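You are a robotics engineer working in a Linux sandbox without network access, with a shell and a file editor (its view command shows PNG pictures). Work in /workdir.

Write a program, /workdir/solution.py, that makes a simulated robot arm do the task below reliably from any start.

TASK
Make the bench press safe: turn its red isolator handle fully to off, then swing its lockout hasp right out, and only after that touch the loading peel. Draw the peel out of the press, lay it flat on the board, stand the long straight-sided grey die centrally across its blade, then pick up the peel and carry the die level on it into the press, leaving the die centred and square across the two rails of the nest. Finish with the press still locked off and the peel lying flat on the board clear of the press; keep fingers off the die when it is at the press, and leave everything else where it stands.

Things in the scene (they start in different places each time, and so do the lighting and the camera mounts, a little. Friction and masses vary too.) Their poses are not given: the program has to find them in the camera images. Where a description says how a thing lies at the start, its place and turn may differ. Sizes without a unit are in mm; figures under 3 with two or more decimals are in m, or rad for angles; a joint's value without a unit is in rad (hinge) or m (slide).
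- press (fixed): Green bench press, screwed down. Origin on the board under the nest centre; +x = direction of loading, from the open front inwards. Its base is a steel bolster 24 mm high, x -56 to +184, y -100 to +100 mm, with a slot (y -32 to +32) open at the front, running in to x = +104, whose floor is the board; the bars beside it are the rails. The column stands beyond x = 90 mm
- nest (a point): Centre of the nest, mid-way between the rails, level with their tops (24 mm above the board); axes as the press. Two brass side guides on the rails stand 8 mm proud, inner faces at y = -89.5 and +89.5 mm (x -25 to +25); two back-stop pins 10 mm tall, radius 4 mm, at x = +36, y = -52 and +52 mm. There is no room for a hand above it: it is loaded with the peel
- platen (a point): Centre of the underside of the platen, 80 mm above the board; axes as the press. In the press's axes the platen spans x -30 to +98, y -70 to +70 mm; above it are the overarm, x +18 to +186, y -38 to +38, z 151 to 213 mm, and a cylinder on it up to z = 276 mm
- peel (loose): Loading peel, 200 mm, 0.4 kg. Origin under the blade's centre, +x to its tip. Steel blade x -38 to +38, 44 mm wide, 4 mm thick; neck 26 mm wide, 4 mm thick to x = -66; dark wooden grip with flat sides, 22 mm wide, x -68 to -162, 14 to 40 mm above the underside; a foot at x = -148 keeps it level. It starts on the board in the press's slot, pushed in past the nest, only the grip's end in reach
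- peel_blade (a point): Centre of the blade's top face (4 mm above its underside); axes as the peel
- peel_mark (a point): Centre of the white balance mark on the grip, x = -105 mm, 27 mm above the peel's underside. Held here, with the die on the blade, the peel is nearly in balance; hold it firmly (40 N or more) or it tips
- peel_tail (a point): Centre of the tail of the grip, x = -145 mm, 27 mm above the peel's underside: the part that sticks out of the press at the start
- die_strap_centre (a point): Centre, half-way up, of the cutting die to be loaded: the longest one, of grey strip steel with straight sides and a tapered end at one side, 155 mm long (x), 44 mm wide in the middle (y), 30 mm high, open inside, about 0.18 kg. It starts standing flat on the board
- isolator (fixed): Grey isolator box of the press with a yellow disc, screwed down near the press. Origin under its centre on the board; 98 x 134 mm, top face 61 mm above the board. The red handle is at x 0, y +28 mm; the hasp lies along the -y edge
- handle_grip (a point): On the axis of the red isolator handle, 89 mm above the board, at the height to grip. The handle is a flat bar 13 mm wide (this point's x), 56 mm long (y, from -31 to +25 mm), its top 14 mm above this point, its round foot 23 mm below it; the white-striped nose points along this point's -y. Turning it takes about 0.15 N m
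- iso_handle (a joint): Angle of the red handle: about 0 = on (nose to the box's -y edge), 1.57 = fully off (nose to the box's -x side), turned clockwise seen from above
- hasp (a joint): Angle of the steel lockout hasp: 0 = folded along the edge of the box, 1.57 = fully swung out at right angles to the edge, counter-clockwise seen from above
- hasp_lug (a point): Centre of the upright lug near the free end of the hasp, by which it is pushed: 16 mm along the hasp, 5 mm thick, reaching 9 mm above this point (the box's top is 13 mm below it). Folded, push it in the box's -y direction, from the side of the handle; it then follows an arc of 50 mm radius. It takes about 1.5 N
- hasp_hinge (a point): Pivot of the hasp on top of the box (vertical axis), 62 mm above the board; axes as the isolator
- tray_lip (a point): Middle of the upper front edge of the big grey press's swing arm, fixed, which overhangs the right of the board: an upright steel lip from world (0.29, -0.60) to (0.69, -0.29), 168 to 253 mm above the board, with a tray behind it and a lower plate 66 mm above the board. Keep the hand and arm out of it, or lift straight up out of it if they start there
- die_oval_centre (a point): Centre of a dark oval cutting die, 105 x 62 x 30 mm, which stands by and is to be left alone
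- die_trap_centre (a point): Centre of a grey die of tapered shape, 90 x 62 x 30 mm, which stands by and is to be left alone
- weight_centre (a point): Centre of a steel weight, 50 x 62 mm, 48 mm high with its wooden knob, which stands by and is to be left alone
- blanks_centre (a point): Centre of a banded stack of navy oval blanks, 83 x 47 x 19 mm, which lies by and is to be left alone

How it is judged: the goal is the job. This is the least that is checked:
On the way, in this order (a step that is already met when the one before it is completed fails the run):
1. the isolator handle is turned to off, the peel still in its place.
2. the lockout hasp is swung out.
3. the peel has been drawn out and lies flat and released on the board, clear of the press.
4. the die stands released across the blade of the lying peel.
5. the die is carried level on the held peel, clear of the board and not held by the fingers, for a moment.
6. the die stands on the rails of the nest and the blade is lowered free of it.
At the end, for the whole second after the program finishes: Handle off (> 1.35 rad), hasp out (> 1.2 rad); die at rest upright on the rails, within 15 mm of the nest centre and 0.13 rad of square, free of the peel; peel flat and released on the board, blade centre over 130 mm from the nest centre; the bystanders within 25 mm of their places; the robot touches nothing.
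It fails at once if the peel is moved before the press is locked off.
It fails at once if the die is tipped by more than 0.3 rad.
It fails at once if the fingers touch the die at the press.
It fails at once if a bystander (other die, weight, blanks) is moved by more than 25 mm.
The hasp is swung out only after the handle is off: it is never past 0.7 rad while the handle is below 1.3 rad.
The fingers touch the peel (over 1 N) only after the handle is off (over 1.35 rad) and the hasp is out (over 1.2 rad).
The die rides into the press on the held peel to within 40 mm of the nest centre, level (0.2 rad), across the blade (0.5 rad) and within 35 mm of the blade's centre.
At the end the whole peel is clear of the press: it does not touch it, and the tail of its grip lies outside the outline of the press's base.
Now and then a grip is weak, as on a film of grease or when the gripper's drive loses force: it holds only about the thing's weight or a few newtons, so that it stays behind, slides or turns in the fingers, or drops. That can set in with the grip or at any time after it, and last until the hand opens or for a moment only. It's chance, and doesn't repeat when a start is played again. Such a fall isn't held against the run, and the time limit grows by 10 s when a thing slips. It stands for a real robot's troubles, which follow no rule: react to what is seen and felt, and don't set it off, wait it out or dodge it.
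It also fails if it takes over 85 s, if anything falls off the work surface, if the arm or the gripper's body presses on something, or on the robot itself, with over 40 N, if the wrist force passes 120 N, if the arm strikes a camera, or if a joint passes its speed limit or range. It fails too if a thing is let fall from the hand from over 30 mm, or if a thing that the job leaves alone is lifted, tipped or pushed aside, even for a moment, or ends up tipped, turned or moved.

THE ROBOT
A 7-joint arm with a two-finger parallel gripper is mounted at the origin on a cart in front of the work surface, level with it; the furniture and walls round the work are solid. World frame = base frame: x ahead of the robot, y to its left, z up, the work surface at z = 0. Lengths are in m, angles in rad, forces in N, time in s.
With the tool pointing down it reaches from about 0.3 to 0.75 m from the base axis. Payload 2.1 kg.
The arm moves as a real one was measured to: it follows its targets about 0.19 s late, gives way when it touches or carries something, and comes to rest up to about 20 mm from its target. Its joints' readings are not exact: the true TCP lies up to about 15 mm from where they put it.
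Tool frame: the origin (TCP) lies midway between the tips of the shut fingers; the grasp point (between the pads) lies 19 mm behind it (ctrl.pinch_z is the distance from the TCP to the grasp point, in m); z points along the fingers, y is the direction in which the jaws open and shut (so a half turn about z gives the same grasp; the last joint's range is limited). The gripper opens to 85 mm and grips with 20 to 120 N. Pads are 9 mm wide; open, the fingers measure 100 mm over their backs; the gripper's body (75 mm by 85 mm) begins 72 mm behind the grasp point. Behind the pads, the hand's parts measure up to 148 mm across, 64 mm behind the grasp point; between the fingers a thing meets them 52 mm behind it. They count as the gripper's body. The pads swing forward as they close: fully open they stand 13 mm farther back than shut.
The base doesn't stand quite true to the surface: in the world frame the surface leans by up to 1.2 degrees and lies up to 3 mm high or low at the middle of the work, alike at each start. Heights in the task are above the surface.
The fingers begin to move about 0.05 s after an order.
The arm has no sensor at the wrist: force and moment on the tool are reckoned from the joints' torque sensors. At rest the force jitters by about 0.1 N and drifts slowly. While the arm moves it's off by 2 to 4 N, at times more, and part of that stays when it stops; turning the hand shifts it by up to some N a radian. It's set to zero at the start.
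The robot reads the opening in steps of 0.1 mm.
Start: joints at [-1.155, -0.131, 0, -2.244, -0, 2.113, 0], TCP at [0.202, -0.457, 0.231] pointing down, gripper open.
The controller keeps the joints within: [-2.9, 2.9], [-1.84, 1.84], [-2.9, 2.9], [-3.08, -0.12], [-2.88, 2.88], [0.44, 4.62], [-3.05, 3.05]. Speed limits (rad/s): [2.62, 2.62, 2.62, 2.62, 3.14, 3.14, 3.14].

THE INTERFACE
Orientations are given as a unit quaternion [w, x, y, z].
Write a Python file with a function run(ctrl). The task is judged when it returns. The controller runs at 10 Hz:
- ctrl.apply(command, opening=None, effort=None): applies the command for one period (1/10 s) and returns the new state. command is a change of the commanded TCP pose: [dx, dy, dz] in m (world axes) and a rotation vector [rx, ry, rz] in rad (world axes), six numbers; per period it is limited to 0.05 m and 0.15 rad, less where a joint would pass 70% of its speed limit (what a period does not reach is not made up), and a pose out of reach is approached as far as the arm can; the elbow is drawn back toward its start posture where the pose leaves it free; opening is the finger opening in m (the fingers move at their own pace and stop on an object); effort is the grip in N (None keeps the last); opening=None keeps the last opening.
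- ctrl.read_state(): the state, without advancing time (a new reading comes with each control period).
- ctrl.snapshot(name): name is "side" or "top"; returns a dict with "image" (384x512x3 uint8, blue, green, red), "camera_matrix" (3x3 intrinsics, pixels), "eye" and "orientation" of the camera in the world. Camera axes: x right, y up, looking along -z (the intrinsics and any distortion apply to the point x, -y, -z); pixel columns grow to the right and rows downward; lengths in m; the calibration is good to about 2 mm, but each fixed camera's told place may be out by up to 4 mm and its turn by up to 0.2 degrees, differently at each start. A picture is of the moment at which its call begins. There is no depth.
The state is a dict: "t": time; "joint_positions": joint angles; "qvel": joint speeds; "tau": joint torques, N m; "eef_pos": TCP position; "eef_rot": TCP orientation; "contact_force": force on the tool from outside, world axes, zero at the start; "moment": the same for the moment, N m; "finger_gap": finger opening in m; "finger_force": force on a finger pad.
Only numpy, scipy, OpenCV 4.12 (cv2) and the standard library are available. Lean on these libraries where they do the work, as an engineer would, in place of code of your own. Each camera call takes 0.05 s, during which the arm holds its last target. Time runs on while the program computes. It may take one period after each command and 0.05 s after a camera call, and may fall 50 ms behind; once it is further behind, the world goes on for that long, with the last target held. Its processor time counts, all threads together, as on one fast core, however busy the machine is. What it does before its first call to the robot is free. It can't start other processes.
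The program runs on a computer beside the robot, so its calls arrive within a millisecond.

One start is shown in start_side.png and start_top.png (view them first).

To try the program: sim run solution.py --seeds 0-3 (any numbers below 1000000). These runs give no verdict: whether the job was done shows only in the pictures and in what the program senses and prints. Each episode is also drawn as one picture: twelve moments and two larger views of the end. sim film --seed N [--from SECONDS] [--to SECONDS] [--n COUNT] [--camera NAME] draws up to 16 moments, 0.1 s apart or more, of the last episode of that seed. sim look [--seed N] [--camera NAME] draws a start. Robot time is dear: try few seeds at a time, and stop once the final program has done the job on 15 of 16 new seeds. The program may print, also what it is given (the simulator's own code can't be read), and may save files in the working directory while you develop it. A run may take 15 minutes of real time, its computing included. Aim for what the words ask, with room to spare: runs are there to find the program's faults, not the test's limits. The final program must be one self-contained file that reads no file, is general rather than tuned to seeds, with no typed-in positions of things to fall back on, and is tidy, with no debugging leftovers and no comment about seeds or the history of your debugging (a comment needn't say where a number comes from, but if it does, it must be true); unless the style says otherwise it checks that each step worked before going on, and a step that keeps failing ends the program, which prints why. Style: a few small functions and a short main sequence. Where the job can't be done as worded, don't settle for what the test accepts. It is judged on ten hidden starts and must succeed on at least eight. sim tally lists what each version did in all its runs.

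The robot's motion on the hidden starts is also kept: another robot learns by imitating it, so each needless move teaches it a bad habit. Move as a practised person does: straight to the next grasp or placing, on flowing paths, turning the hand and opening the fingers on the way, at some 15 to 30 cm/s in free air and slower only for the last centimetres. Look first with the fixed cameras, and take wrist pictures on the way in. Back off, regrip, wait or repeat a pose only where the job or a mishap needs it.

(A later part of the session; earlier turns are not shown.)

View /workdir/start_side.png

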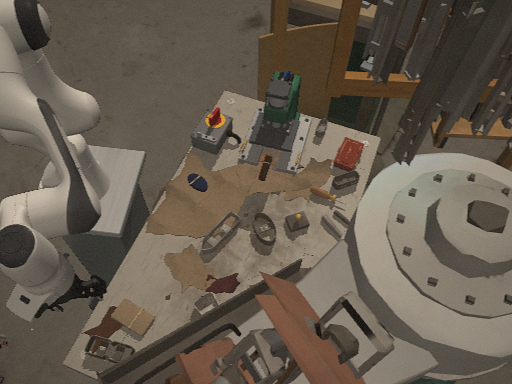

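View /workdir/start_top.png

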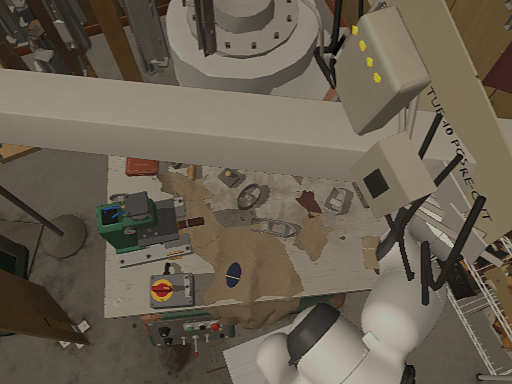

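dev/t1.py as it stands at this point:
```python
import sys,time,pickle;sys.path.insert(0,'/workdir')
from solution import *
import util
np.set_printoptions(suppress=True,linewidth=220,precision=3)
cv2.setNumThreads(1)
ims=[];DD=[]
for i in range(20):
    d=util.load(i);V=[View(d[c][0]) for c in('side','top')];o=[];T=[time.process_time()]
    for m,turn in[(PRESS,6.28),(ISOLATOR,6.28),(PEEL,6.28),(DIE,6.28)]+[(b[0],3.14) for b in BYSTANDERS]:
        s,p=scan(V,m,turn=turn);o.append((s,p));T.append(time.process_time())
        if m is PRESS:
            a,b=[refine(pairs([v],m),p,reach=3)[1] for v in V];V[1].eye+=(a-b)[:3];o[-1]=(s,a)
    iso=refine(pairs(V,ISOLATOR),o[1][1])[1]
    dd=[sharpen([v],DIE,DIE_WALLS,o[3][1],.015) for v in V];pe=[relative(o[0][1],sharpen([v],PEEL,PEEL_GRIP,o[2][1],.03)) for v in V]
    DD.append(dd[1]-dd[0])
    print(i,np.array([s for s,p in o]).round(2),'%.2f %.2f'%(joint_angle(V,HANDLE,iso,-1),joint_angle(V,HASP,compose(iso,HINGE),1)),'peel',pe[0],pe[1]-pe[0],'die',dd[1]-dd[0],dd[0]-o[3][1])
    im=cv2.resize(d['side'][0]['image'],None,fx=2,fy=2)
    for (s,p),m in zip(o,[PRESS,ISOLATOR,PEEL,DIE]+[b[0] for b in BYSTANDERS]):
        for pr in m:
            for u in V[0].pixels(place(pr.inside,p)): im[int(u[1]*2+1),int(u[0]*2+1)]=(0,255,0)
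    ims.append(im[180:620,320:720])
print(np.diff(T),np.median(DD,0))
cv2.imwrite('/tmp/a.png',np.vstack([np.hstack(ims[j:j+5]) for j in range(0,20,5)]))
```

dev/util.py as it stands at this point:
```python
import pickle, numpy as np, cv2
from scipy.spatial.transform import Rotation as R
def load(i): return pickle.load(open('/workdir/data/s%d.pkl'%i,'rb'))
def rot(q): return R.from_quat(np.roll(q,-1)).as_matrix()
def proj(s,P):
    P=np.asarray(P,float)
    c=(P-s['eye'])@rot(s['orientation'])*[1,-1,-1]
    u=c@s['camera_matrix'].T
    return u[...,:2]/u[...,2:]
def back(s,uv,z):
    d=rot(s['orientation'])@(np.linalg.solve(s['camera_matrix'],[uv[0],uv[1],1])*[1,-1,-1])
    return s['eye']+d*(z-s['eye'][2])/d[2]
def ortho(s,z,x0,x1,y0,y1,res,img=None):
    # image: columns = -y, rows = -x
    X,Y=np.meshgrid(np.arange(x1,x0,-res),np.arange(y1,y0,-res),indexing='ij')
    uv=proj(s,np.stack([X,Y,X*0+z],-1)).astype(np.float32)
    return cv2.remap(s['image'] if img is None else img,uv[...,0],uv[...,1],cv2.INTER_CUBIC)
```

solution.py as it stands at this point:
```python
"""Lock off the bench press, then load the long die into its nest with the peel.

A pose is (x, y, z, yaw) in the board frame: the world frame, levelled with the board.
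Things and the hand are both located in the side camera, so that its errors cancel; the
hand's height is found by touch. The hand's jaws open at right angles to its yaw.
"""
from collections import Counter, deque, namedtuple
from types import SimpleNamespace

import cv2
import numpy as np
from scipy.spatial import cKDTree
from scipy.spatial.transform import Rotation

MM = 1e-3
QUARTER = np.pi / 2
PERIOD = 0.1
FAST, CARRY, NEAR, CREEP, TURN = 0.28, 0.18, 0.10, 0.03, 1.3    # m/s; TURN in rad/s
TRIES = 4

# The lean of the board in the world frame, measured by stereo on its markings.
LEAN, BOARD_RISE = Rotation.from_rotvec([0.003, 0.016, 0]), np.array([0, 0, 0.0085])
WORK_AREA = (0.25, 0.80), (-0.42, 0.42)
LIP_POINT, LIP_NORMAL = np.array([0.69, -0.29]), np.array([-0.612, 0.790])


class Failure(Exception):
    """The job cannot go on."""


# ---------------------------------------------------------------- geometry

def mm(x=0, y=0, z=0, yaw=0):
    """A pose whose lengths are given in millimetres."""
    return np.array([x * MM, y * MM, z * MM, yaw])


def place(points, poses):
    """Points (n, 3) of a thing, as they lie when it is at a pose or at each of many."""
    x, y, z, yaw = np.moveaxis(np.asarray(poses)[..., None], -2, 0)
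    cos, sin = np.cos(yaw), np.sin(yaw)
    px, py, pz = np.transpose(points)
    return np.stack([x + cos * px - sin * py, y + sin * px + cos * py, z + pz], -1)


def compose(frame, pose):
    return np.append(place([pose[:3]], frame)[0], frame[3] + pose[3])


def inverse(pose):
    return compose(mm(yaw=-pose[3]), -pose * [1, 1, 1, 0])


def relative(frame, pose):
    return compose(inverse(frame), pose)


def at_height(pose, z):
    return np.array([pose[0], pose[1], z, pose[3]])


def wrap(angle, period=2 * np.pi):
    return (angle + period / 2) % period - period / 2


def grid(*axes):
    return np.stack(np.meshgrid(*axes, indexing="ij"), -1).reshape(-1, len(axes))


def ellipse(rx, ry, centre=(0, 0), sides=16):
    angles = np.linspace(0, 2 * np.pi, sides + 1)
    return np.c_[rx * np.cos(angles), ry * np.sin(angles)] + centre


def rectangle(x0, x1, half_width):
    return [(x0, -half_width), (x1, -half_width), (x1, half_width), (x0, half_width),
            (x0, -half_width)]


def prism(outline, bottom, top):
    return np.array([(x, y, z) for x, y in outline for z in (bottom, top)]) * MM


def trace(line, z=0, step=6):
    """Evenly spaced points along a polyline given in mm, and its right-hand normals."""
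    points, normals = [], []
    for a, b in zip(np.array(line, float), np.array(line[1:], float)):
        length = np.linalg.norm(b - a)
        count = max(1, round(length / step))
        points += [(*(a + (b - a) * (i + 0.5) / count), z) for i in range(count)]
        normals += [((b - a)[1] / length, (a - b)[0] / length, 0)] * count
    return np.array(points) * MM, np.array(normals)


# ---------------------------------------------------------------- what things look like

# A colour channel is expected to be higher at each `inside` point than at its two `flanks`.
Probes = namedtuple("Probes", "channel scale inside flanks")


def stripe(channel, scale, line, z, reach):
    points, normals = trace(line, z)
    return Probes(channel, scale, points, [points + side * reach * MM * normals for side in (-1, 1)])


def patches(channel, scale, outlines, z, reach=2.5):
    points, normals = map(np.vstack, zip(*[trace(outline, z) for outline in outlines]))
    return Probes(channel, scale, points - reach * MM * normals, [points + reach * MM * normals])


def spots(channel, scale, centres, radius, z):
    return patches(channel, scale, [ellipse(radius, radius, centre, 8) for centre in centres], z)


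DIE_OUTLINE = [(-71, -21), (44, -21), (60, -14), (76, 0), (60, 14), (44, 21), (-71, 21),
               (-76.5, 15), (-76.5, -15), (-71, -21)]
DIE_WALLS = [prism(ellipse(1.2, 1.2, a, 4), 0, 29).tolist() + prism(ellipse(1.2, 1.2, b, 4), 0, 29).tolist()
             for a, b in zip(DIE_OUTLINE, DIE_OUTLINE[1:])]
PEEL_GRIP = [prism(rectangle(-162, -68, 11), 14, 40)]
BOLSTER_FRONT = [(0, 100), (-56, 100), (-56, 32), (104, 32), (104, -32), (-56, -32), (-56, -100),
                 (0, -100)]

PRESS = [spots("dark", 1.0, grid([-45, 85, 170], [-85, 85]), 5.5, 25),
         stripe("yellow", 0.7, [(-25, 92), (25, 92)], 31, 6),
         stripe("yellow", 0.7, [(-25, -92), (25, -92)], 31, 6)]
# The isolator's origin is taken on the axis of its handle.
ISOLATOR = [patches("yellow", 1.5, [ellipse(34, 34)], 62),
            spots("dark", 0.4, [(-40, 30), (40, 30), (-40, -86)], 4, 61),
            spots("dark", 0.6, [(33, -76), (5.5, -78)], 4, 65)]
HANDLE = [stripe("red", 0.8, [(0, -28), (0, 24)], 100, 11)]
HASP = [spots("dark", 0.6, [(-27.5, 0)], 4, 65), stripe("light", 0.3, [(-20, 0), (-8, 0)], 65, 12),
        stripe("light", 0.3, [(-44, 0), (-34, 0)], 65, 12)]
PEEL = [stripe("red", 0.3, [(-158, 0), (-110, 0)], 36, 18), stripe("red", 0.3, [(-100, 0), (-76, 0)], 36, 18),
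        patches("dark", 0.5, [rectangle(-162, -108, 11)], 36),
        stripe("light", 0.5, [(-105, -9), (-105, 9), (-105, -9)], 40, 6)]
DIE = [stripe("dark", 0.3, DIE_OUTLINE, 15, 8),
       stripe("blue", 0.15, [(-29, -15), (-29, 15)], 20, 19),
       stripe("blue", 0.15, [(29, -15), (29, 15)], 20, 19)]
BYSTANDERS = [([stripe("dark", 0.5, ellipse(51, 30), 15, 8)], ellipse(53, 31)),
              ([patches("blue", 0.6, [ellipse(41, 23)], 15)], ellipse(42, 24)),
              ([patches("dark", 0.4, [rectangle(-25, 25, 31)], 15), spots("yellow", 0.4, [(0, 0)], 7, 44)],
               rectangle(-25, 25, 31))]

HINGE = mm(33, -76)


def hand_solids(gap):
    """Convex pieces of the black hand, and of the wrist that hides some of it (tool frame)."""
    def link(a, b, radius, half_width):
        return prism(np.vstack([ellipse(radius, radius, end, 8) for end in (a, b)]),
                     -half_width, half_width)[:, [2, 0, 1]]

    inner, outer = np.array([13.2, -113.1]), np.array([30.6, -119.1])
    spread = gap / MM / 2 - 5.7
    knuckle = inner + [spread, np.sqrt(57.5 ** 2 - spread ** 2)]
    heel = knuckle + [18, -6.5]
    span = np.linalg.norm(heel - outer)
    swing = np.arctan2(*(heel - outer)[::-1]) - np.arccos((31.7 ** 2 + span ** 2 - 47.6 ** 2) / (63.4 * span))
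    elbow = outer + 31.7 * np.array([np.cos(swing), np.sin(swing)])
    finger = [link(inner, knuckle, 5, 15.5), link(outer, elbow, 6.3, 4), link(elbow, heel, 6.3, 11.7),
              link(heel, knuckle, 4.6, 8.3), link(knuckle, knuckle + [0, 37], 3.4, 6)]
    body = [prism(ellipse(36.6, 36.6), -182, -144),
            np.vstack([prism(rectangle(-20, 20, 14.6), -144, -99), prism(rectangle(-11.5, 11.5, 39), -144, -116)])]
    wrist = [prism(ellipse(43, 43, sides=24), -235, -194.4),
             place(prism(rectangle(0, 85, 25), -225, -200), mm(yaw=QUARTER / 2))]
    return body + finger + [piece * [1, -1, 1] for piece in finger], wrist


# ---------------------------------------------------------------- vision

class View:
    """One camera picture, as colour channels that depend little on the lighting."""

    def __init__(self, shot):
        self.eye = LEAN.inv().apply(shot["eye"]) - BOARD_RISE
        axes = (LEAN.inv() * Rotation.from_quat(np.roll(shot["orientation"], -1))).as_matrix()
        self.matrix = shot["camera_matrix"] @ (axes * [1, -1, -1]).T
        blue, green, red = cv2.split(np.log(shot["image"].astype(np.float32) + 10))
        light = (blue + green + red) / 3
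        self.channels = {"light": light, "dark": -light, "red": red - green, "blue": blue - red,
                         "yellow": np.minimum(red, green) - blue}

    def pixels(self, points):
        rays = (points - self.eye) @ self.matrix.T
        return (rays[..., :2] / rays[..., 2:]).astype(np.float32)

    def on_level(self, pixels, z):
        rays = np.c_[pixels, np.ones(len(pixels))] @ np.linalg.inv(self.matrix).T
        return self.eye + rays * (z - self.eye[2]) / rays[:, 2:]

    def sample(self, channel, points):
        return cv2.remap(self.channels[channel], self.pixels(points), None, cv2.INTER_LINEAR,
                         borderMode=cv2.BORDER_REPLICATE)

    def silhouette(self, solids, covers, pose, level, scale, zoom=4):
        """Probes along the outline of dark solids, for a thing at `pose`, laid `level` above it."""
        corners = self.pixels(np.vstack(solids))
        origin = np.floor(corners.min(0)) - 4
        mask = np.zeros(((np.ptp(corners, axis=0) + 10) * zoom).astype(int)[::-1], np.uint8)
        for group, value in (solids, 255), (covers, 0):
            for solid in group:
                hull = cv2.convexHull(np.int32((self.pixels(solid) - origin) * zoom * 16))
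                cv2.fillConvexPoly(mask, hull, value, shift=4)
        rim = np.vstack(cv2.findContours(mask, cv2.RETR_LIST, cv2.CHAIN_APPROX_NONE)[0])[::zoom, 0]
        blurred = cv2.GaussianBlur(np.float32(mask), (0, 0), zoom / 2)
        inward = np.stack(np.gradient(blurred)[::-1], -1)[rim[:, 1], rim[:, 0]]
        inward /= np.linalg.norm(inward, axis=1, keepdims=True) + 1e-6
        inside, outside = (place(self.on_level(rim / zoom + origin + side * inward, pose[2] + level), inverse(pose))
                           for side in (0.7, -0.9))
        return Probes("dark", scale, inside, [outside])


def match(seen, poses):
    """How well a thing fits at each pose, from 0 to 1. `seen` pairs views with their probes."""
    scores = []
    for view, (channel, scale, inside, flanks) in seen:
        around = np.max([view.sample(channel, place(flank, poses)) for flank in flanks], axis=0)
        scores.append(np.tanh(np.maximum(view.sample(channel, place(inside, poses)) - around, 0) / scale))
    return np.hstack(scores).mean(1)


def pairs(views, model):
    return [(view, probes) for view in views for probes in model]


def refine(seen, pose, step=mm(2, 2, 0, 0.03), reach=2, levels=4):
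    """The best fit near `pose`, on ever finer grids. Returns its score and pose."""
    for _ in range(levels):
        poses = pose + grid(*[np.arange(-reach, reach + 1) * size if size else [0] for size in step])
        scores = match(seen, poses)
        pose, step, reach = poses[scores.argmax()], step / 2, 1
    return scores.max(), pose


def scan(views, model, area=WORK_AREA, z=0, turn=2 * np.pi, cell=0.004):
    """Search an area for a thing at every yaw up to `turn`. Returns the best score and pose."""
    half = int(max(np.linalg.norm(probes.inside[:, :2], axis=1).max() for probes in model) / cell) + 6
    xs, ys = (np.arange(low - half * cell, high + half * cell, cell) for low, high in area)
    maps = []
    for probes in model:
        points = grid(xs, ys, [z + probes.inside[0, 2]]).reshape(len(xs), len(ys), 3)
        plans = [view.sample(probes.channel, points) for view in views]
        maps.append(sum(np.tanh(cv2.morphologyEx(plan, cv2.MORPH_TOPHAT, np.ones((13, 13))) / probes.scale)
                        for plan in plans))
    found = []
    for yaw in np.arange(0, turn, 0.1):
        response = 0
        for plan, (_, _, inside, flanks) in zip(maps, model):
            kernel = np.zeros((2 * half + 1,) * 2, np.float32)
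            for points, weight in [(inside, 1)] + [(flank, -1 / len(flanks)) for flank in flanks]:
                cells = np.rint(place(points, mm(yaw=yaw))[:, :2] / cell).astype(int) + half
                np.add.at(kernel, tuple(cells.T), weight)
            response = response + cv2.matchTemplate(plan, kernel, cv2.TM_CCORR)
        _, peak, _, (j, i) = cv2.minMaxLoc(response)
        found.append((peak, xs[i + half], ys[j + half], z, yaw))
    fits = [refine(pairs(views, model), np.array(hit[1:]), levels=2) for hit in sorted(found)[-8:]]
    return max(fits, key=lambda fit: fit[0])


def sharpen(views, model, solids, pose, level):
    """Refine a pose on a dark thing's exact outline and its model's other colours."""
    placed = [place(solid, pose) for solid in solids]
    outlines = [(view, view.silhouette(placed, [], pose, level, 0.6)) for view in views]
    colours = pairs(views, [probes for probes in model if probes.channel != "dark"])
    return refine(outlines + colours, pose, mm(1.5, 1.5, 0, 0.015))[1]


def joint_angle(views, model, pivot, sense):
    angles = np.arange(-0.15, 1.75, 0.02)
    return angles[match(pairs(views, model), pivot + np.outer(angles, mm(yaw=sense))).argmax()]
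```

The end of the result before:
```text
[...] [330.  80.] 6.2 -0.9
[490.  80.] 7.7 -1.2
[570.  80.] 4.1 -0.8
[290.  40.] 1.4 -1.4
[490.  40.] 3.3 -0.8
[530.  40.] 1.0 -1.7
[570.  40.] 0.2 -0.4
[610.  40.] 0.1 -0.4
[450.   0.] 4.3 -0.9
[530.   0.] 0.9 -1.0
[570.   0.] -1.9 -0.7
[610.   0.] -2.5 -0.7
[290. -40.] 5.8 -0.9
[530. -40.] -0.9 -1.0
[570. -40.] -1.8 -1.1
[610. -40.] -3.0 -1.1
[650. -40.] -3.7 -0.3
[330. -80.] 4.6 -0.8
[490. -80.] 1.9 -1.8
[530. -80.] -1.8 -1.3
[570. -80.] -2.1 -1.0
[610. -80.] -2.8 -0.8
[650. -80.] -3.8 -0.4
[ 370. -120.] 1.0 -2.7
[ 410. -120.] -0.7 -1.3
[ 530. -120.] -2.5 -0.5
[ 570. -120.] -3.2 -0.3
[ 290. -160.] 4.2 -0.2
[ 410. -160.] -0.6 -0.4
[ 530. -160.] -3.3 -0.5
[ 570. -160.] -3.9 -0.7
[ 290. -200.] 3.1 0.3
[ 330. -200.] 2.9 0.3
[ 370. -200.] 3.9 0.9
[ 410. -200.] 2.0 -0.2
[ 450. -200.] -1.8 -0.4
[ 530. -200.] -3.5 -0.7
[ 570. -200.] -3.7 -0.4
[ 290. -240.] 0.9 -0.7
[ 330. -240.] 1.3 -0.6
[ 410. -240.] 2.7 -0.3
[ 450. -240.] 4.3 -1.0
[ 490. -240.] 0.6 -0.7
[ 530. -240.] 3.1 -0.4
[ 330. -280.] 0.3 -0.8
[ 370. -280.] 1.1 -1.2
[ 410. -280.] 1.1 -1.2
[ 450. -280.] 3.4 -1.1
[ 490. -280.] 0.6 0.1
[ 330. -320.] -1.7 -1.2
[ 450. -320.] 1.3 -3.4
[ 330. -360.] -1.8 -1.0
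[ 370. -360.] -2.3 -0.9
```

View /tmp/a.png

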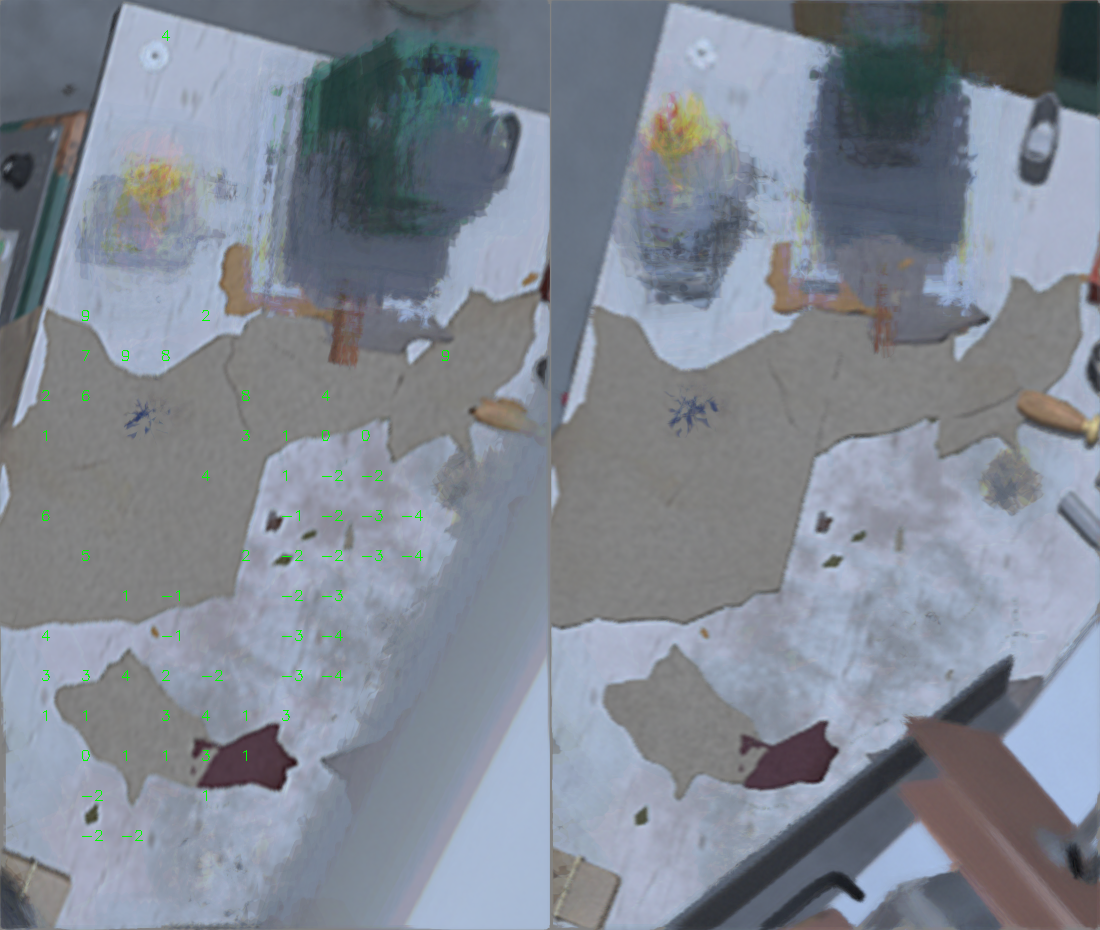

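```bash
cd /workdir; python3 - <<'E'
s=open('solution.py').read()
s=s.replace("[0.003, 0.016, 0]), np.array([0, 0, 0.0085])","[0.008, 0.016, 0]), np.array([0, 0, 0.007])")
s=s.replace('''[patches("dark", 0.4, [rectangle(-25, 25, 31)], 15), spots("yellow", 0.4, [(0, 0)], 7, 44)],''','''[patches("dark", 0.4, [rectangle(-25, 25, 31)], 15, 4), stripe("yellow", 0.4, ellipse(2, 2, sides=40), 44, 14)],''')
s=s.replace("np.ones((13, 13))","np.ones((21, 21))")
s=s.replace('''HANDLE = [stripe("red", 0.8, [(0, -28), (0, 24)], 100, 11)]''','''HANDLE = [stripe("red", 1.5, [(0, -28), (0, 24)], 100, 9), stripe("blue", 0.5, [(0, -26), (0, -8), (0, -26)], 103, 4.5)]''')
s=s.replace("0, 29)","0, 24)")
open('solution.py','w').write(s)
E
cd dev; sed -i "s/^    DD.append/    print(o[6][1][:2],end=' ');DD.append/" t1.py; python3 t1.py
```

```text
[0.382 0.084] 0 [0.35 0.58 0.67 0.43 0.66 0.7  0.48] 0.09 0.09 peel [0.053 0.005 0.    0.032] [-0.001 -0.001  0.    -0.011] die [-0.004  0.     0.    -0.021] [ 0.004 -0.001  0.     0.013]
[ 0.412 -0.018] 1 [0.32 0.57 0.7  0.43 0.75 0.76 0.41] 0.01 0.09 peel [ 0.05  -0.002  0.    -0.001] [-0.001 -0.     0.    -0.004] die [-0.001  0.002  0.     0.026] [0.001 0.    0.    0.015]
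[0.688 0.015] 2 [0.46 0.55 0.71 0.46 0.53 0.77 0.49] 0.13 0.09 peel [ 0.051  0.003  0.    -0.026] [-0.001 -0.     0.     0.002] die [-0.003 -0.002  0.    -0.011] [ 0.004  0.     0.    -0.004]
[0.396 0.274] 3 [0.53 0.66 0.66 0.62 0.62 0.8  0.5 ] 0.13 0.01 peel [ 0.043 -0.001  0.    -0.03 ] [-0.001 -0.     0.     0.002] die [ 0.001 -0.     0.    -0.004] [-0.001  0.001  0.    -0.006]
[0.428 0.339] 4 [0.49 0.56 0.57 0.42 0.66 0.6  0.51] 0.11 0.07 peel [ 0.049  0.     0.    -0.011] [ 0.    -0.001  0.    -0.013] die [-0.004  0.003  0.    -0.002] [0.002 0.001 0.    0.013]
[0.715 0.004] 5 [0.53 0.61 0.69 0.44 0.52 0.57 0.53] 0.05 0.15 peel [ 0.042 -0.001  0.    -0.002] [ 0.002 -0.     0.    -0.   ] die [0.    0.005 0.    0.006] [ 0.004 -0.001  0.     0.013]
[0.421 0.298] 6 [0.43 0.63 0.58 0.6  0.78 0.65 0.47] 0.13 0.07 peel [ 0.055  0.001  0.    -0.017] [-0.    -0.001  0.     0.004] die [0.003 0.002 0.    0.013] [-0.001 -0.001  0.    -0.026]
[0.705 0.01 ] 7 [0.45 0.62 0.58 0.47 0.84 0.69 0.54] 0.07 0.11 peel [0.046 0.003 0.    0.022] [0.    0.002 0.    0.009] die [-0.     0.002  0.     0.017] [ 0.001 -0.003  0.    -0.032]
[0.411 0.043] 8 [0.48 0.6  0.57 0.7  0.75 0.59 0.5 ] 0.09 0.01 peel [0.054 0.002 0.    0.023] [-0.001 -0.003  0.    -0.03 ] die [-0.001 -0.     0.     0.002] [ 0.002 -0.     0.     0.   ]
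[0.702 0.006] 9 [0.33 0.58 0.63 0.71 0.64 0.63 0.52] 0.03 0.17 peel [ 0.052 -0.002  0.     0.033] [-0.001 -0.001  0.     0.009] die [-0.002  0.001  0.     0.019] [ 0.002  0.001  0.    -0.002]
[0.433 0.295] 10 [0.36 0.52 0.61 0.43 0.61 0.55 0.4 ] 0.09 0.07 peel [ 0.048 -0.003  0.     0.029] [-0.     0.001  0.     0.004] die [ 0.     0.005  0.    -0.002] [ 0.002 -0.003  0.     0.008]
[ 0.678 -0.008] 11 [0.31 0.51 0.57 0.39 0.44 0.65 0.52] 0.13 0.09 peel [ 0.043  0.003  0.    -0.028] [-0.    -0.     0.    -0.002] die [-0.002 -0.002  0.     0.006] [ 0.003 -0.001  0.    -0.002]
[0.68  0.043] 12 [0.47 0.58 0.66 0.77 0.57 0.71 0.5 ] 0.05 0.03 peel [ 0.046 -0.001  0.    -0.025] [ 0.    -0.002  0.    -0.017] die [-0.     0.001  0.    -0.013] [0.001 0.    0.    0.022]
[0.368 0.281] 13 [0.39 0.57 0.6  0.51 0.6  0.63 0.46] 0.09 0.09 peel [ 0.041 -0.003  0.    -0.044] [-0.001 -0.002  0.    -0.006] die [0.002 0.002 0.    0.041] [-0.002 -0.002  0.    -0.043]
[ 0.714 -0.03 ] 14 [0.42 0.65 0.68 0.58 0.81 0.71 0.54] 0.11 0.01 peel [ 0.044 -0.001  0.    -0.024] [ 0.001 -0.001  0.    -0.006] die [ 0.002 -0.001  0.    -0.002] [-0.    -0.001  0.     0.006]
[0.702 0.019] 15 [0.52 0.61 0.59 0.7  0.65 0.58 0.53] 0.03 0.05 peel [ 0.05  -0.005  0.    -0.028] [-0.001  0.002  0.     0.019] die [-0.001  0.     0.     0.021] [ 0.001 -0.     0.     0.004]
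[ 0.706 -0.021] 16 [0.5  0.65 0.64 0.48 0.59 0.74 0.56] 0.11 0.01 peel [ 0.051 -0.002  0.     0.046] [-0.002 -0.     0.     0.   ] die [ 0.001 -0.002  0.    -0.008] [0.002 0.003 0.    0.013]
[0.722 0.002] 17 [0.36 0.62 0.67 0.78 0.72 0.66 0.43] 0.05 0.11 peel [ 0.045 -0.002  0.     0.004] [-0.001  0.     0.     0.004] die [ 0.    -0.     0.    -0.006] [0.001 0.001 0.    0.015]
[ 0.68  -0.028] 18 [0.53 0.61 0.65 0.54 0.7  0.7  0.57] 0.13 0.05 peel [ 0.054 -0.001  0.    -0.009] [0.002 0.001 0.    0.009] die [-0.002  0.005  0.    -0.011] [ 0.003 -0.002  0.     0.009]
[0.384 0.106] 19 [0.47 0.54 0.66 0.73 0.79 0.55 0.5 ] 0.09 0.11 peel [ 0.046  0.001  0.    -0.009] [-0.001  0.001  0.     0.006] die [-0.002  0.004  0.    -0.006] [ 0.001 -0.002  0.     0.002]
[0.228 0.147 0.198 0.151 0.029 0.023 0.05 ] [-0.     0.001  0.    -0.002]
```

```bash
cd /workdir; python3 - <<'E'
s=open('solution.py').read()
s=s.replace('''z=0, turn=2 * np.pi, cell=0.004):
    """Search an area for a thing at every yaw up to `turn`. Returns the best score and pose."""''','''z=0, taken=(), cell=0.004):
    """Search an area for a thing, away from the poses `taken`. Returns the best score and pose."""''')
s=s.replace('''    found = []
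    for yaw in np.arange(0, turn, 0.1):''','''    centres = grid(xs[half:-half], ys[half:-half]).reshape(len(xs) - 2 * half, -1, 2)
    free = np.ones(centres.shape[:2], np.uint8)
    for pose in taken:
        free[np.linalg.norm(centres - pose[:2], axis=2) < 0.055] = 0
    found = []
    for yaw in np.arange(0, 2 * np.pi, 0.1):''')
s=s.replace('''cv2.minMaxLoc(response)
        found.append((peak, xs[i + half], ys[j + half], z, yaw))''','''cv2.minMaxLoc(response, free)
        found.append((peak, *centres[i, j], z, wrap(yaw)))''')
s+='''

def find(name, views, model, least, **where):
    score, pose = scan(views, model, **where)
    if score < least:
        raise Failure(f"cannot see the {name}")
    return pose


def survey(ctrl):
    """Locate everything in both cameras, moving the top one into line with the side one."""
    views = side, top = View(ctrl.snapshot("side")), View(ctrl.snapshot("top"))
    rough = find("press", views, PRESS, 0.15)
    press, from_top = (refine(pairs([view], PRESS), rough, reach=4)[1] for view in views)
    top.eye += (press - from_top)[:3]
    isolator = refine(pairs(views, ISOLATOR), find("isolator", views, ISOLATOR, 0.25))[1]
    peel = sharpen(views, PEEL, PEEL_GRIP, find("peel", views, PEEL, 0.3), 0.03)
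    die = sharpen(views, DIE, DIE_WALLS, find("die", views, DIE, 0.2), 0.012)
    taken, outlines = [isolator, press, compose(peel, mm(-105)), die], []
    for model, outline in BYSTANDERS:
        taken.append(scan(views, model, taken=taken)[1])
        outlines.append(place(trace(outline)[0], taken[-1]))
    outlines.append(place(trace([(-49, 39), (-49, -95), (33, -140), (49, -95), (49, 39)])[0], isolator))
    return SimpleNamespace(press=press, isolator=isolator, peel=peel, die=die, top_shift=(press - from_top)[:3],
                           clutter=np.vstack(outlines), handle=joint_angle(views, HANDLE, isolator, -1),
                           hasp=joint_angle(views, HASP, compose(isolator, HINGE), 1))


def spot(view, model, solids, expected, level):
    """Look for a dark thing within a centimetre or so of where it should be. Returns score and pose."""
    score, pose = refine(pairs([view], model), expected, mm(3, 3, 0, 0.05), reach=3, levels=2)
    return score, sharpen([view], model, solids, pose, level)


# ---------------------------------------------------------------- the arm

class Arm:
    """Steers the hand along smoothed straight lines, making up for its sag and its reading error."""

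    def __init__(self, ctrl):
        self.ctrl = ctrl
        self.state = ctrl.read_state()
        self.error = np.zeros(4)            # true pose minus read pose
        self.sent = self.due = np.zeros(6)  # commanded pose and tilt, and where that should have led by now
        self.sent = self.due = self.reading()
        self.sag = np.zeros(6)
        self.goal = self.pose
        self.recent = deque([self.sent[:4]] * 4, maxlen=4)
        self.forces = deque([self.state["contact_force"]] * 6, maxlen=6)
        self.opening, self.effort = self.gap, 40
        self.anchored = False               # while the hand is held in place, giving way is not sag

    def rotation(self):
        return LEAN.inv() * Rotation.from_quat(np.roll(self.state["eef_rot"], -1))

    def reading(self):
        axes = self.rotation().as_matrix()
        yaw = self.due[3] + wrap(np.arctan2(axes[1, 0], axes[0, 0]) - self.due[3])
        return np.r_[LEAN.inv().apply(self.state["eef_pos"]) - BOARD_RISE, yaw, axes[1, 2], -axes[0, 2]]

    @property
    def pose(self):
        return self.reading()[:4] + self.error

    @property
    def gap(self):
        return self.state["finger_gap"]

    def step(self, goal):
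        self.goal = goal
        self.recent.append(goal - self.error)
        command = np.r_[np.mean(self.recent, 0), 0, 0] - self.sag
        old, new = (Rotation.from_rotvec([*c[4:], 0]) * Rotation.from_rotvec([0, 0, c[3]]) for c in (self.sent, command))
        change = LEAN.apply([(command - self.sent)[:3], (new * old.inv()).as_rotvec()]).ravel()
        before = self.state["t"]
        self.state = self.ctrl.apply(change, opening=self.opening, effort=self.effort)
        self.due = self.due + (self.sent - self.due) * (1 - np.exp((before - self.state["t"]) / 0.133))
        self.sent = command
        self.forces.append(self.state["contact_force"])
        if not self.anchored:
            self.sag += 0.25 * (self.reading() - self.due - self.sag)

    def move(self, goal, speed, within=None, until=lambda: False):
        """Head for `goal`, returning once the hand is `within` reach of it (default: flow on).

        Returns False if `until` cut the move short.
        """
        way = goal - self.goal
        count = int(max(np.linalg.norm(way[:3]) / speed, abs(way[3]) / TURN) / PERIOD + 0.8)
        for pose in np.linspace(self.goal, goal, max(count, 1) + 1)[1:]:
            self.step(pose)
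            if until():
                return False
        for _ in range(12 if within else 0):
            if np.linalg.norm((self.pose - goal) * [1, 1, 1, 0.06]) < within:
                break
            self.step(goal)
            if until():
                return False
        return True

    def halt(self):
        """Stop where the hand is."""
        self.goal = self.pose
        self.recent.extend([self.goal - self.error] * 4)

    def rise(self, z, within=0.015):
        self.move(at_height(self.goal, z), CARRY, within)
        self.anchored = False

    def bumped(self, force=9):
        return self.forces[-1][2] - self.forces[0][2] > force

    def descend(self, goal, within=0.002):
        """Go down to `goal`, unless something is in the way."""
        arrived = self.move(goal, NEAR, within, self.bumped)
        if not arrived:
            self.halt()
        return arrived

    def touch_down(self, goal, margin):
        """Go down until something is felt, expected within `margin` of `goal`."""
        if not self.move(goal + mm(z=margin / MM), NEAR, 0.008, self.bumped):
            self.halt()
            return False
        self.anchored = True
        free = np.median(self.forces, 0)[2]
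        touched = not self.move(goal - mm(z=margin / MM), CREEP, 0.002, lambda: self.forces[-1][2] > free + 5)
        self.halt()
        return touched

    def grip(self, width, effort):
        """Close the fingers. True if they stop on something of this width."""
        self.opening, self.effort, self.anchored = 0, effort, True
        for _ in range(10):
            before = self.gap
            self.step(self.goal)
            if before - self.gap < 0.5 * MM and self.gap < width + 5 * MM:
                break
        return self.holds(width)

    def holds(self, width):
        return abs(self.gap - width) < 3 * MM

    def release(self, opening):
        self.opening = opening
        for _ in range(8):
            self.step(self.goal)
            if self.gap > opening - 8 * MM:
                break

    def look(self, reach=4):
        """Take a side picture, and correct the hand's position by its outline there."""
        view, pose, turn = View(self.ctrl.snapshot("side")), self.pose, self.rotation()
        solids, covers = ([turn.apply(piece) + pose[:3] for piece in group] for group in hand_solids(self.gap))
        outline = view.silhouette(solids, covers, pose, 0.07, 1.2)
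        score, seen = refine([(view, outline)], pose, mm(1.5, 1.5), reach)
        if score > 0.25:
            self.error = self.error + seen - pose
        return view

    def feel_height(self, z, view):
        """The fingertips rest at height z: slide the hand's position along the camera's line of sight."""
        sight = self.pose[:3] + [0, 0, 0.07] - view.eye
        self.error = self.error + np.append(sight / sight[2] * (z - self.pose[2]), 0)
        self.halt()


# ---------------------------------------------------------------- planning

TAIL, MARK, DIE_GRASP = mm(-143, 0, 7), mm(-105, 0, 7), mm(z=6)      # hand poses on the things
GRIP_WIDTH, DIE_WIDTH, HANDLE_WIDTH = 22 * MM, 44 * MM, 13 * MM
DOOR = mm(-110)                         # the peel in line with the slot, its tip just outside
LOW, HIGH, OVER, LOADING = 0.010, 0.056, 0.065, 0.034

# Footprints, as discs (x, y, radius).
PEEL_DISCS = np.array([(18, 0, 28), (-18, 0, 28), (-55, 0, 14), (-80, 0, 14), (-105, 0, 30), (-125, 0, 20),
                       (-143, 0, 30)]) * MM
DIE_DISCS = np.array([(x, 0, 26) for x in (-56, -28, 0, 28, 56)]) * MM
LOADED_DISCS = np.vstack([PEEL_DISCS, DIE_DISCS[:, [1, 0, 2]]])


def clearance(obstacles, discs, poses):
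    distances = cKDTree(obstacles[:, :2]).query(place(discs, poses)[..., :2])[0]
    return (distances - discs[:, 2]).min(-1)


def outline_of(line, pose):
    return place(trace(line)[0], pose)


def resting_place(scene, obstacles, discs, nearest):
    """A roomy place for the peel, at least `nearest` from the nest and near the line of the slot."""
    local = grid(-np.arange(nearest, 0.24, 0.01), np.arange(-0.12, 0.121, 0.01), [0], np.arange(-0.8, 0.81, 0.1))
    poses = np.c_[place(local[:, :3], scene.press), scene.press[3] + local[:, 3]]
    obstacles = np.vstack([obstacles, outline_of(BOLSTER_FRONT, scene.press)])
    room = np.minimum(clearance(obstacles, discs, poses), 0.025)
    detour = np.linalg.norm((local - DOOR) * [1, 1, 0, 0.15], axis=1)
    best = np.argmax(10 * room - detour)
    if room[best] < 0.004:
        raise Failure("there is no room to lay the peel down")
    return poses[best]


def carry_height(obstacles, discs, path, low):
    """Low where the way is clear, else high enough to pass over everything."""
    poses = np.vstack([np.linspace(a, b, 25) for a, b in zip(path, path[1:])])
    return low if clearance(obstacles, discs, poses).min() > 0.012 else HIGH


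def facing(pose, yaw):
    """The same grasp, turned by half turns to be nearest to `yaw`."""
    return np.append(pose[:3], yaw + wrap(pose[3] - yaw, np.pi))


def die_grasp(die, now, then):
    """The grasp that needs least turning, and keeps the bulge of the wrist off the big press's lip."""
    def cost(grasp):
        bulge = place(np.array([(88, -28, 0), (88, 28, 0)]) * MM, grasp - mm(yaw=QUARTER / 2))
        room = ((bulge[:, :2] - LIP_POINT) @ LIP_NORMAL).min()
        return abs(grasp[3] - now) + abs(grasp[3] - then) + 1000 * max(0.012 - room, 0)

    radial = np.arctan2(die[1], die[0])
    grasps = [facing(compose(die, DIE_GRASP), radial) + mm(yaw=half_turns * np.pi) for half_turns in (-1, 0, 1)]
    return min((grasp for grasp in grasps if abs(grasp[3] - radial) < 2.9), key=cost)


# ---------------------------------------------------------------- the steps

def turn_handle(arm, scene):
    on = facing(scene.isolator + mm(yaw=QUARTER - scene.handle), scene.isolator[3] + 1)
    arm.opening = 0.032
    arm.move(at_height(on, 0.14), FAST, within=0.08)
    arm.look(reach=15)
    arm.move(at_height(on, 0.14), FAST, within=0.012)
    view = arm.look()
    if not arm.touch_down(at_height(on, 0.066), 0.018):
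        arm.rise(0.14)
        return
    arm.feel_height(0.0655, view)
    arm.anchored = False
    arm.move(at_height(on, 0.072), NEAR, within=0.003)
    if arm.grip(HANDLE_WIDTH, 80):
        arm.move(at_height(on, 0.072) + mm(yaw=scene.handle - QUARTER - 0.08), NEAR, within=0.007)
        if arm.holds(HANDLE_WIDTH):
            scene.handle += on[3] - arm.pose[3]
    arm.release(0.036)
    arm.rise(0.122)
    if scene.handle < 1.45:
        scene.handle = joint_angle([arm.look()], HANDLE, scene.isolator, -1)


def swing_hasp(arm, scene):
    def pusher(angle, z=0.070):
        return at_height(compose(compose(scene.isolator, HINGE) + mm(yaw=angle), mm(-50, 10)), z)

    start = min(scene.hasp, 1.2) - 0.25
    arm.opening = 0
    arm.move(pusher(start, 0.115), CARRY, within=0.012)
    arm.look()
    if arm.descend(pusher(start), within=0.005):
        for angle in np.linspace(start, QUARTER + 0.06, int((QUARTER - start) / 0.11) + 1)[1:]:
            arm.move(pusher(angle), NEAR)
        arm.anchored = True
        arm.move(arm.goal, NEAR, within=0.008)
    arm.rise(0.110, within=0.02)
    arm.opening = 0.046
    arm.move(at_height(compose(scene.peel, TAIL), 0.105), FAST, within=0.02)
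    view = arm.look()
    scene.hasp = joint_angle([view], HASP, compose(scene.isolator, HINGE), 1)
    scene.handle = joint_angle([view], HANDLE, scene.isolator, -1)


def pick_up(arm, grasp, width, effort):
    """From above the grasp, go down and grip. If that fails, let go and rise again."""
    if arm.descend(grasp) and arm.grip(width, effort):
        return True
    arm.release(width + 0.024)
    arm.rise(OVER)
    return False


def carry(arm, grasp, width, path, speed=CARRY):
    """Take a held thing through a path of (pose, within). False as soon as it is lost."""
    arm.anchored = False
    for pose, within in path:
        if not arm.move(compose(pose, grasp), speed, within, lambda: not arm.holds(width)):
            arm.halt()
            return False
    return True


def put_down(arm, goal, width):
    if arm.holds(width):
        arm.touch_down(goal, 0.008)
    arm.release(width + 0.02)
    arm.rise(OVER)


def withdraw(arm, scene, grasp, obstacles, discs, nearest):
    """Take the held peel out of the press and lay it on the board."""
    peel = compose(arm.goal, inverse(grasp))
    rest, door = resting_place(scene, obstacles, discs, nearest), compose(scene.press, DOOR)
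    height = min(carry_height(obstacles, PEEL_DISCS, [peel, door, rest], LOW), LOADING + 0.004)
    path = [(at_height(peel, LOW), None), (at_height(door, LOW), None), (at_height(door, height), None),
            (at_height(rest, height), 0.012)]
    carry(arm, grasp, GRIP_WIDTH, path)
    put_down(arm, compose(rest, grasp), GRIP_WIDTH)
    scene.peel = rest


def draw_peel(arm, scene):
    grasp = compose(scene.peel, TAIL)
    if pick_up(arm, grasp, GRIP_WIDTH, 90):
        obstacles = np.vstack([scene.clutter, outline_of(DIE_OUTLINE, scene.die), outline_of(ellipse(8, 40), scene.die)])
        withdraw(arm, scene, TAIL, obstacles, LOADED_DISCS, 0.16)
    score, scene.peel = spot(arm.look(), PEEL, PEEL_GRIP, scene.peel, 0.03)
    print("peel", score, scene.peel)


def stand_die(arm, scene):
    across = mm(z=4, yaw=-QUARTER)
    grasp = die_grasp(scene.die, arm.goal[3], scene.peel[3] - QUARTER)
    held = relative(scene.die, grasp)
    arm.opening = 0.068
    arm.move(at_height(grasp, OVER), FAST, within=0.015)
    arm.look()
    if not pick_up(arm, grasp, DIE_WIDTH, 60):
        return
    start, goal = compose(grasp, inverse(DIE_GRASP)), compose(scene.peel, across)
    obstacles = np.vstack([scene.clutter, outline_of(rectangle(-162, -66, 11), scene.peel)])
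    height = carry_height(obstacles, DIE_DISCS, [start, goal], 0.02)
    carry(arm, DIE_GRASP, DIE_WIDTH, [(at_height(start, height), 0.02), (at_height(goal, height), 0.012)], FAST)
    score, scene.peel = spot(arm.look(), PEEL, PEEL_GRIP, scene.peel, 0.03)
    print("peel", score, scene.peel)
    goal = compose(compose(scene.peel, across), DIE_GRASP)
    put_down(arm, goal, DIE_WIDTH)
    view = arm.look()
    score, scene.peel = spot(view, PEEL, PEEL_GRIP, scene.peel, 0.03)
    score2, scene.die = spot(view, DIE, DIE_WALLS, compose(goal, inverse(held)), 0.012)
    print("peel", score, scene.peel, "die", score2, relative(scene.peel, scene.die))


def load_die(arm, scene):
    grasp = compose(scene.peel, MARK)
    arm.opening = 0.046
    arm.move(at_height(grasp, OVER), FAST, within=0.015)
    arm.look()
    if not pick_up(arm, grasp, GRIP_WIDTH, 100):
        return
    load = relative(scene.peel, scene.die)
    aim = np.clip(inverse(np.r_[load[:2], 0, wrap(load[3] - QUARTER, np.pi)]), -mm(15, 4, 0, 0.06), mm(15, 4, 0, 0.06))
    door, nest = compose(scene.press, DOOR + aim * [0, 1, 0, 1]), compose(scene.press, aim)
    carry(arm, MARK, GRIP_WIDTH, [(at_height(scene.peel, LOADING), 0.02), (at_height(door, LOADING), 0.01)])
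    view = arm.look()
    now = compose(arm.pose, inverse(MARK))
    score, die = spot(view, DIE, DIE_WALLS, compose(now, load), 0.012)
    print("die aloft", score, relative(now, die))
    carry(arm, MARK, GRIP_WIDTH, [(at_height(nest, LOADING), 0.002)], NEAR)
    carry(arm, MARK, GRIP_WIDTH, [(at_height(nest, LOW), 0.004)], NEAR / 2)
    withdraw(arm, scene, MARK, scene.clutter, PEEL_DISCS, 0.17)
    arm.rise(0.12)
    view = arm.look()
    score, scene.peel = spot(view, PEEL, PEEL_GRIP, scene.peel, 0.03)
    score2, scene.die = spot(view, DIE, DIE_WALLS, at_height(compose(nest, load), 0.024), 0.012)
    print("peel", score, relative(scene.press, scene.peel), "die", score2, relative(scene.press, scene.die))


def run(ctrl):
    scene = survey(ctrl)
    arm = Arm(ctrl)
    for step in turn_handle, swing_hasp, draw_peel, stand_die, load_die:
        step(arm, scene)
        print(step.__name__, arm.state["t"], arm.error, scene.handle, scene.hasp)
'''
open('solution.py','w').write(s)
E
cat > dev/mk.py <<'E'
# builds dev/rec.py: the solution plus a recorder
s=open('/workdir/solution.py').read()
s+='''

import pickle as _p, os as _o, sys as _s, traceback as _t
np.set_printoptions(suppress=True,linewidth=200,precision=4)
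_run=run; _L=[]; _A=[]
_look=Arm.look
def _lk(self,*a,**k):
    _A[:]=[self]; e=self.error.copy(); p=self.pose; v=_look(self,*a,**k)
    _L.append(('look',self.state['t'],p,e,self.error.copy())); return v
Arm.look=_lk
_step=Arm.step
def _st(self,g):
    _step(self,g); f=_s._getframe(1); n=[]
    while f and f.f_code.co_name!='run': n.append(f.f_code.co_name); f=f.f_back
    _L.append(('step',self.state,g.copy(),self.pose,self.sag.copy(),self.reading(),self.opening,'<'.join(n)))
Arm.step=_st
_sv=survey
def survey(*a):
    s=_sv(*a); _L.append(('scene',dict(vars(s)))); return s
class _C:
    def __init__(s,c): s.c=c; s.apply=c.apply; s.read_state=c.read_state
    def snapshot(s,n):
        r=s.c.snapshot(n); _L.append(('pic',n,r,s.c.read_state())); return r
def run(ctrl):
    try: _run(_C(ctrl))
    except Exception: print(_t.format_exc())
    _L.append(('end',ctrl.snapshot('side'),ctrl.snapshot('top')))
    _o.makedirs('/workdir/logs',exist_ok=True); n=len(_o.listdir('/workdir/logs'))
    _p.dump(_L,open('/workdir/logs/%d.pkl'%n,'wb')); print('log',n)
'''
open('/workdir/dev/rec.py','w').write(s)
E
cat > dev/show.py <<'E'
import sys,pickle,numpy as np
L=pickle.load(open('/workdir/logs/%s.pkl'%sys.argv[1],'rb'));a,b,k=(list(map(float,sys.argv[2:]))+[0,99,1][len(sys.argv)-2:])
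f=lambda v,s=1,w=6,p=1:' '.join('%*.*f'%(w,p,x*s) for x in v)
for i,e in enumerate(L):
    if e[0]=='look' and a<=e[1]<=b: print('LOOK',round(e[1],2),f(e[2][:3],1000),'err',f(e[4][:3],1000))
    if e[0]=='step' and a<=e[1]['t']<=b and k and i%k==0:
        s=e[1];print('%.1f'%s['t'],f(e[3][:3],1000,4,0),'%5.2f |'%e[3][3],f((e[3]-e[2])[:3],1000,5),'%5.2f|'%(e[3]-e[2])[3],f(e[5][4:],57,4),'F',f(s['contact_force'],1,5),'M',f(s['moment'],1,5,2),'g %.1f %.0f'%(s['finger_gap']*1000,s['finger_force']),e[7][:30])
E
cat > dev/t2.py <<'E'
import sys,time;sys.path.insert(0,'/workdir')
from solution import *
import util
np.set_printoptions(suppress=True,linewidth=220,precision=3)
class C:
    def __init__(s,d): s.d=d
    def snapshot(s,n): return s.d[n][0]
for i in range(20):
    t=time.time();s=survey(C(util.load(i)));t1=time.time()
    ob=np.vstack([s.clutter,outline_of(DIE_OUTLINE,s.die),outline_of(ellipse(8,40),s.die)])
    r=resting_place(s,ob,LOADED_DISCS,.16);t2=time.time()
    print(i,'%.2f %.2f'%(t1-t,t2-t1),s.clutter[-100:-75].mean(0)[:2],relative(s.press,r),'%.3f'%clearance(ob,LOADED_DISCS,r),carry_height(ob,PEEL_DISCS,[s.peel,compose(s.press,DOOR),r],LOW),die_grasp(s.die,r[3],r[3]-QUARTER))
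E
cd dev; python3 t2.py
```

```text
0 0.91 0.02 [ 0.684 -0.037] [-0.16  0.03  0.   -0.2 ] 0.030 0.01 [ 0.555 -0.239  0.006 -0.183]
1 0.89 0.02 [0.506 0.164] [-0.16  0.05  0.   -0.2 ] 0.032 0.056 [ 0.681 -0.097  0.006 -0.107]
2 0.89 0.02 [0.693 0.025] [-0.16  0.03  0.   -0.2 ] 0.034 0.056 [ 0.623 -0.099  0.006 -0.683]
3 0.90 0.02 [0.468 0.173] [-0.16 -0.03  0.    0.4 ] 0.029 0.01 [ 0.521 -0.214  0.006  1.909]
4 0.87 0.01 [0.725 0.342] [-0.16  0.    0.   -0.  ] 0.028 0.01 [ 0.651 -0.17   0.006 -0.11 ]
5 0.87 0.02 [0.726 0.002] [-0.16 -0.02  0.    0.1 ] 0.027 0.01 [ 0.501 -0.088  0.006 -0.268]
6 0.87 0.02 [0.491 0.189] [-0.16 -0.    0.   -0.  ] 0.028 0.01 [ 0.389 -0.278  0.006 -0.405]
7 0.86 0.02 [0.715 0.004] [-0.16  0.01  0.   -0.  ] 0.028 0.01 [ 0.523 -0.254  0.006 -0.726]
8 0.90 0.02 [ 0.745 -0.002] [-0.16 -0.01  0.    0.1 ] 0.028 0.01 [ 0.592 -0.156  0.006  0.004]
9 0.90 0.02 [ 0.707 -0.006] [-0.16  0.    0.   -0.1 ] 0.026 0.01 [ 0.637 -0.155  0.006  0.685]
10 0.91 0.01 [0.741 0.342] [-0.16  0.    0.   -0.5 ] 0.027 0.056 [ 0.478 -0.156  0.006 -0.61 ]
11 0.87 0.02 [ 0.69  -0.007] [-0.16  0.    0.   -0.5 ] 0.026 0.01 [ 0.443 -0.187  0.006  1.443]
12 0.90 0.02 [0.683 0.032] [-0.16  0.01  0.   -0.  ] 0.026 0.01 [ 0.513 -0.169  0.006  0.418]
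13 0.92 0.02 [0.484 0.179] [-0.16  0.03  0.   -0.2 ] 0.028 0.01 [ 0.425 -0.267  0.006 -0.355]
14 0.89 0.02 [ 0.702 -0.032] [-0.16  0.    0.   -0.  ] 0.039 0.01 [ 0.399 -0.286  0.006  2.161]
15 0.87 0.02 [0.704 0.031] [-0.16  0.01  0.   -0.  ] 0.031 0.01 [ 0.416 -0.241  0.006  0.001]
16 0.86 0.02 [ 0.695 -0.017] [-0.16  0.    0.   -0.  ] 0.035 0.01 [ 0.633 -0.209  0.006  1.013]
17 0.89 0.02 [ 0.711 -0.   ] [-0.16  0.05  0.   -0.2 ] 0.025 0.056 [ 0.455 -0.221  0.006  0.357]
18 0.86 0.02 [ 0.671 -0.02 ] [-0.16 -0.04  0.    0.1 ] 0.024 0.056 [ 0.573 -0.193  0.006  0.703]
19 0.87 0.02 [ 0.689 -0.006] [-0.16  0.    0.   -0.  ] 0.031 0.01 [ 0.411 -0.25   0.006  1.621]
```

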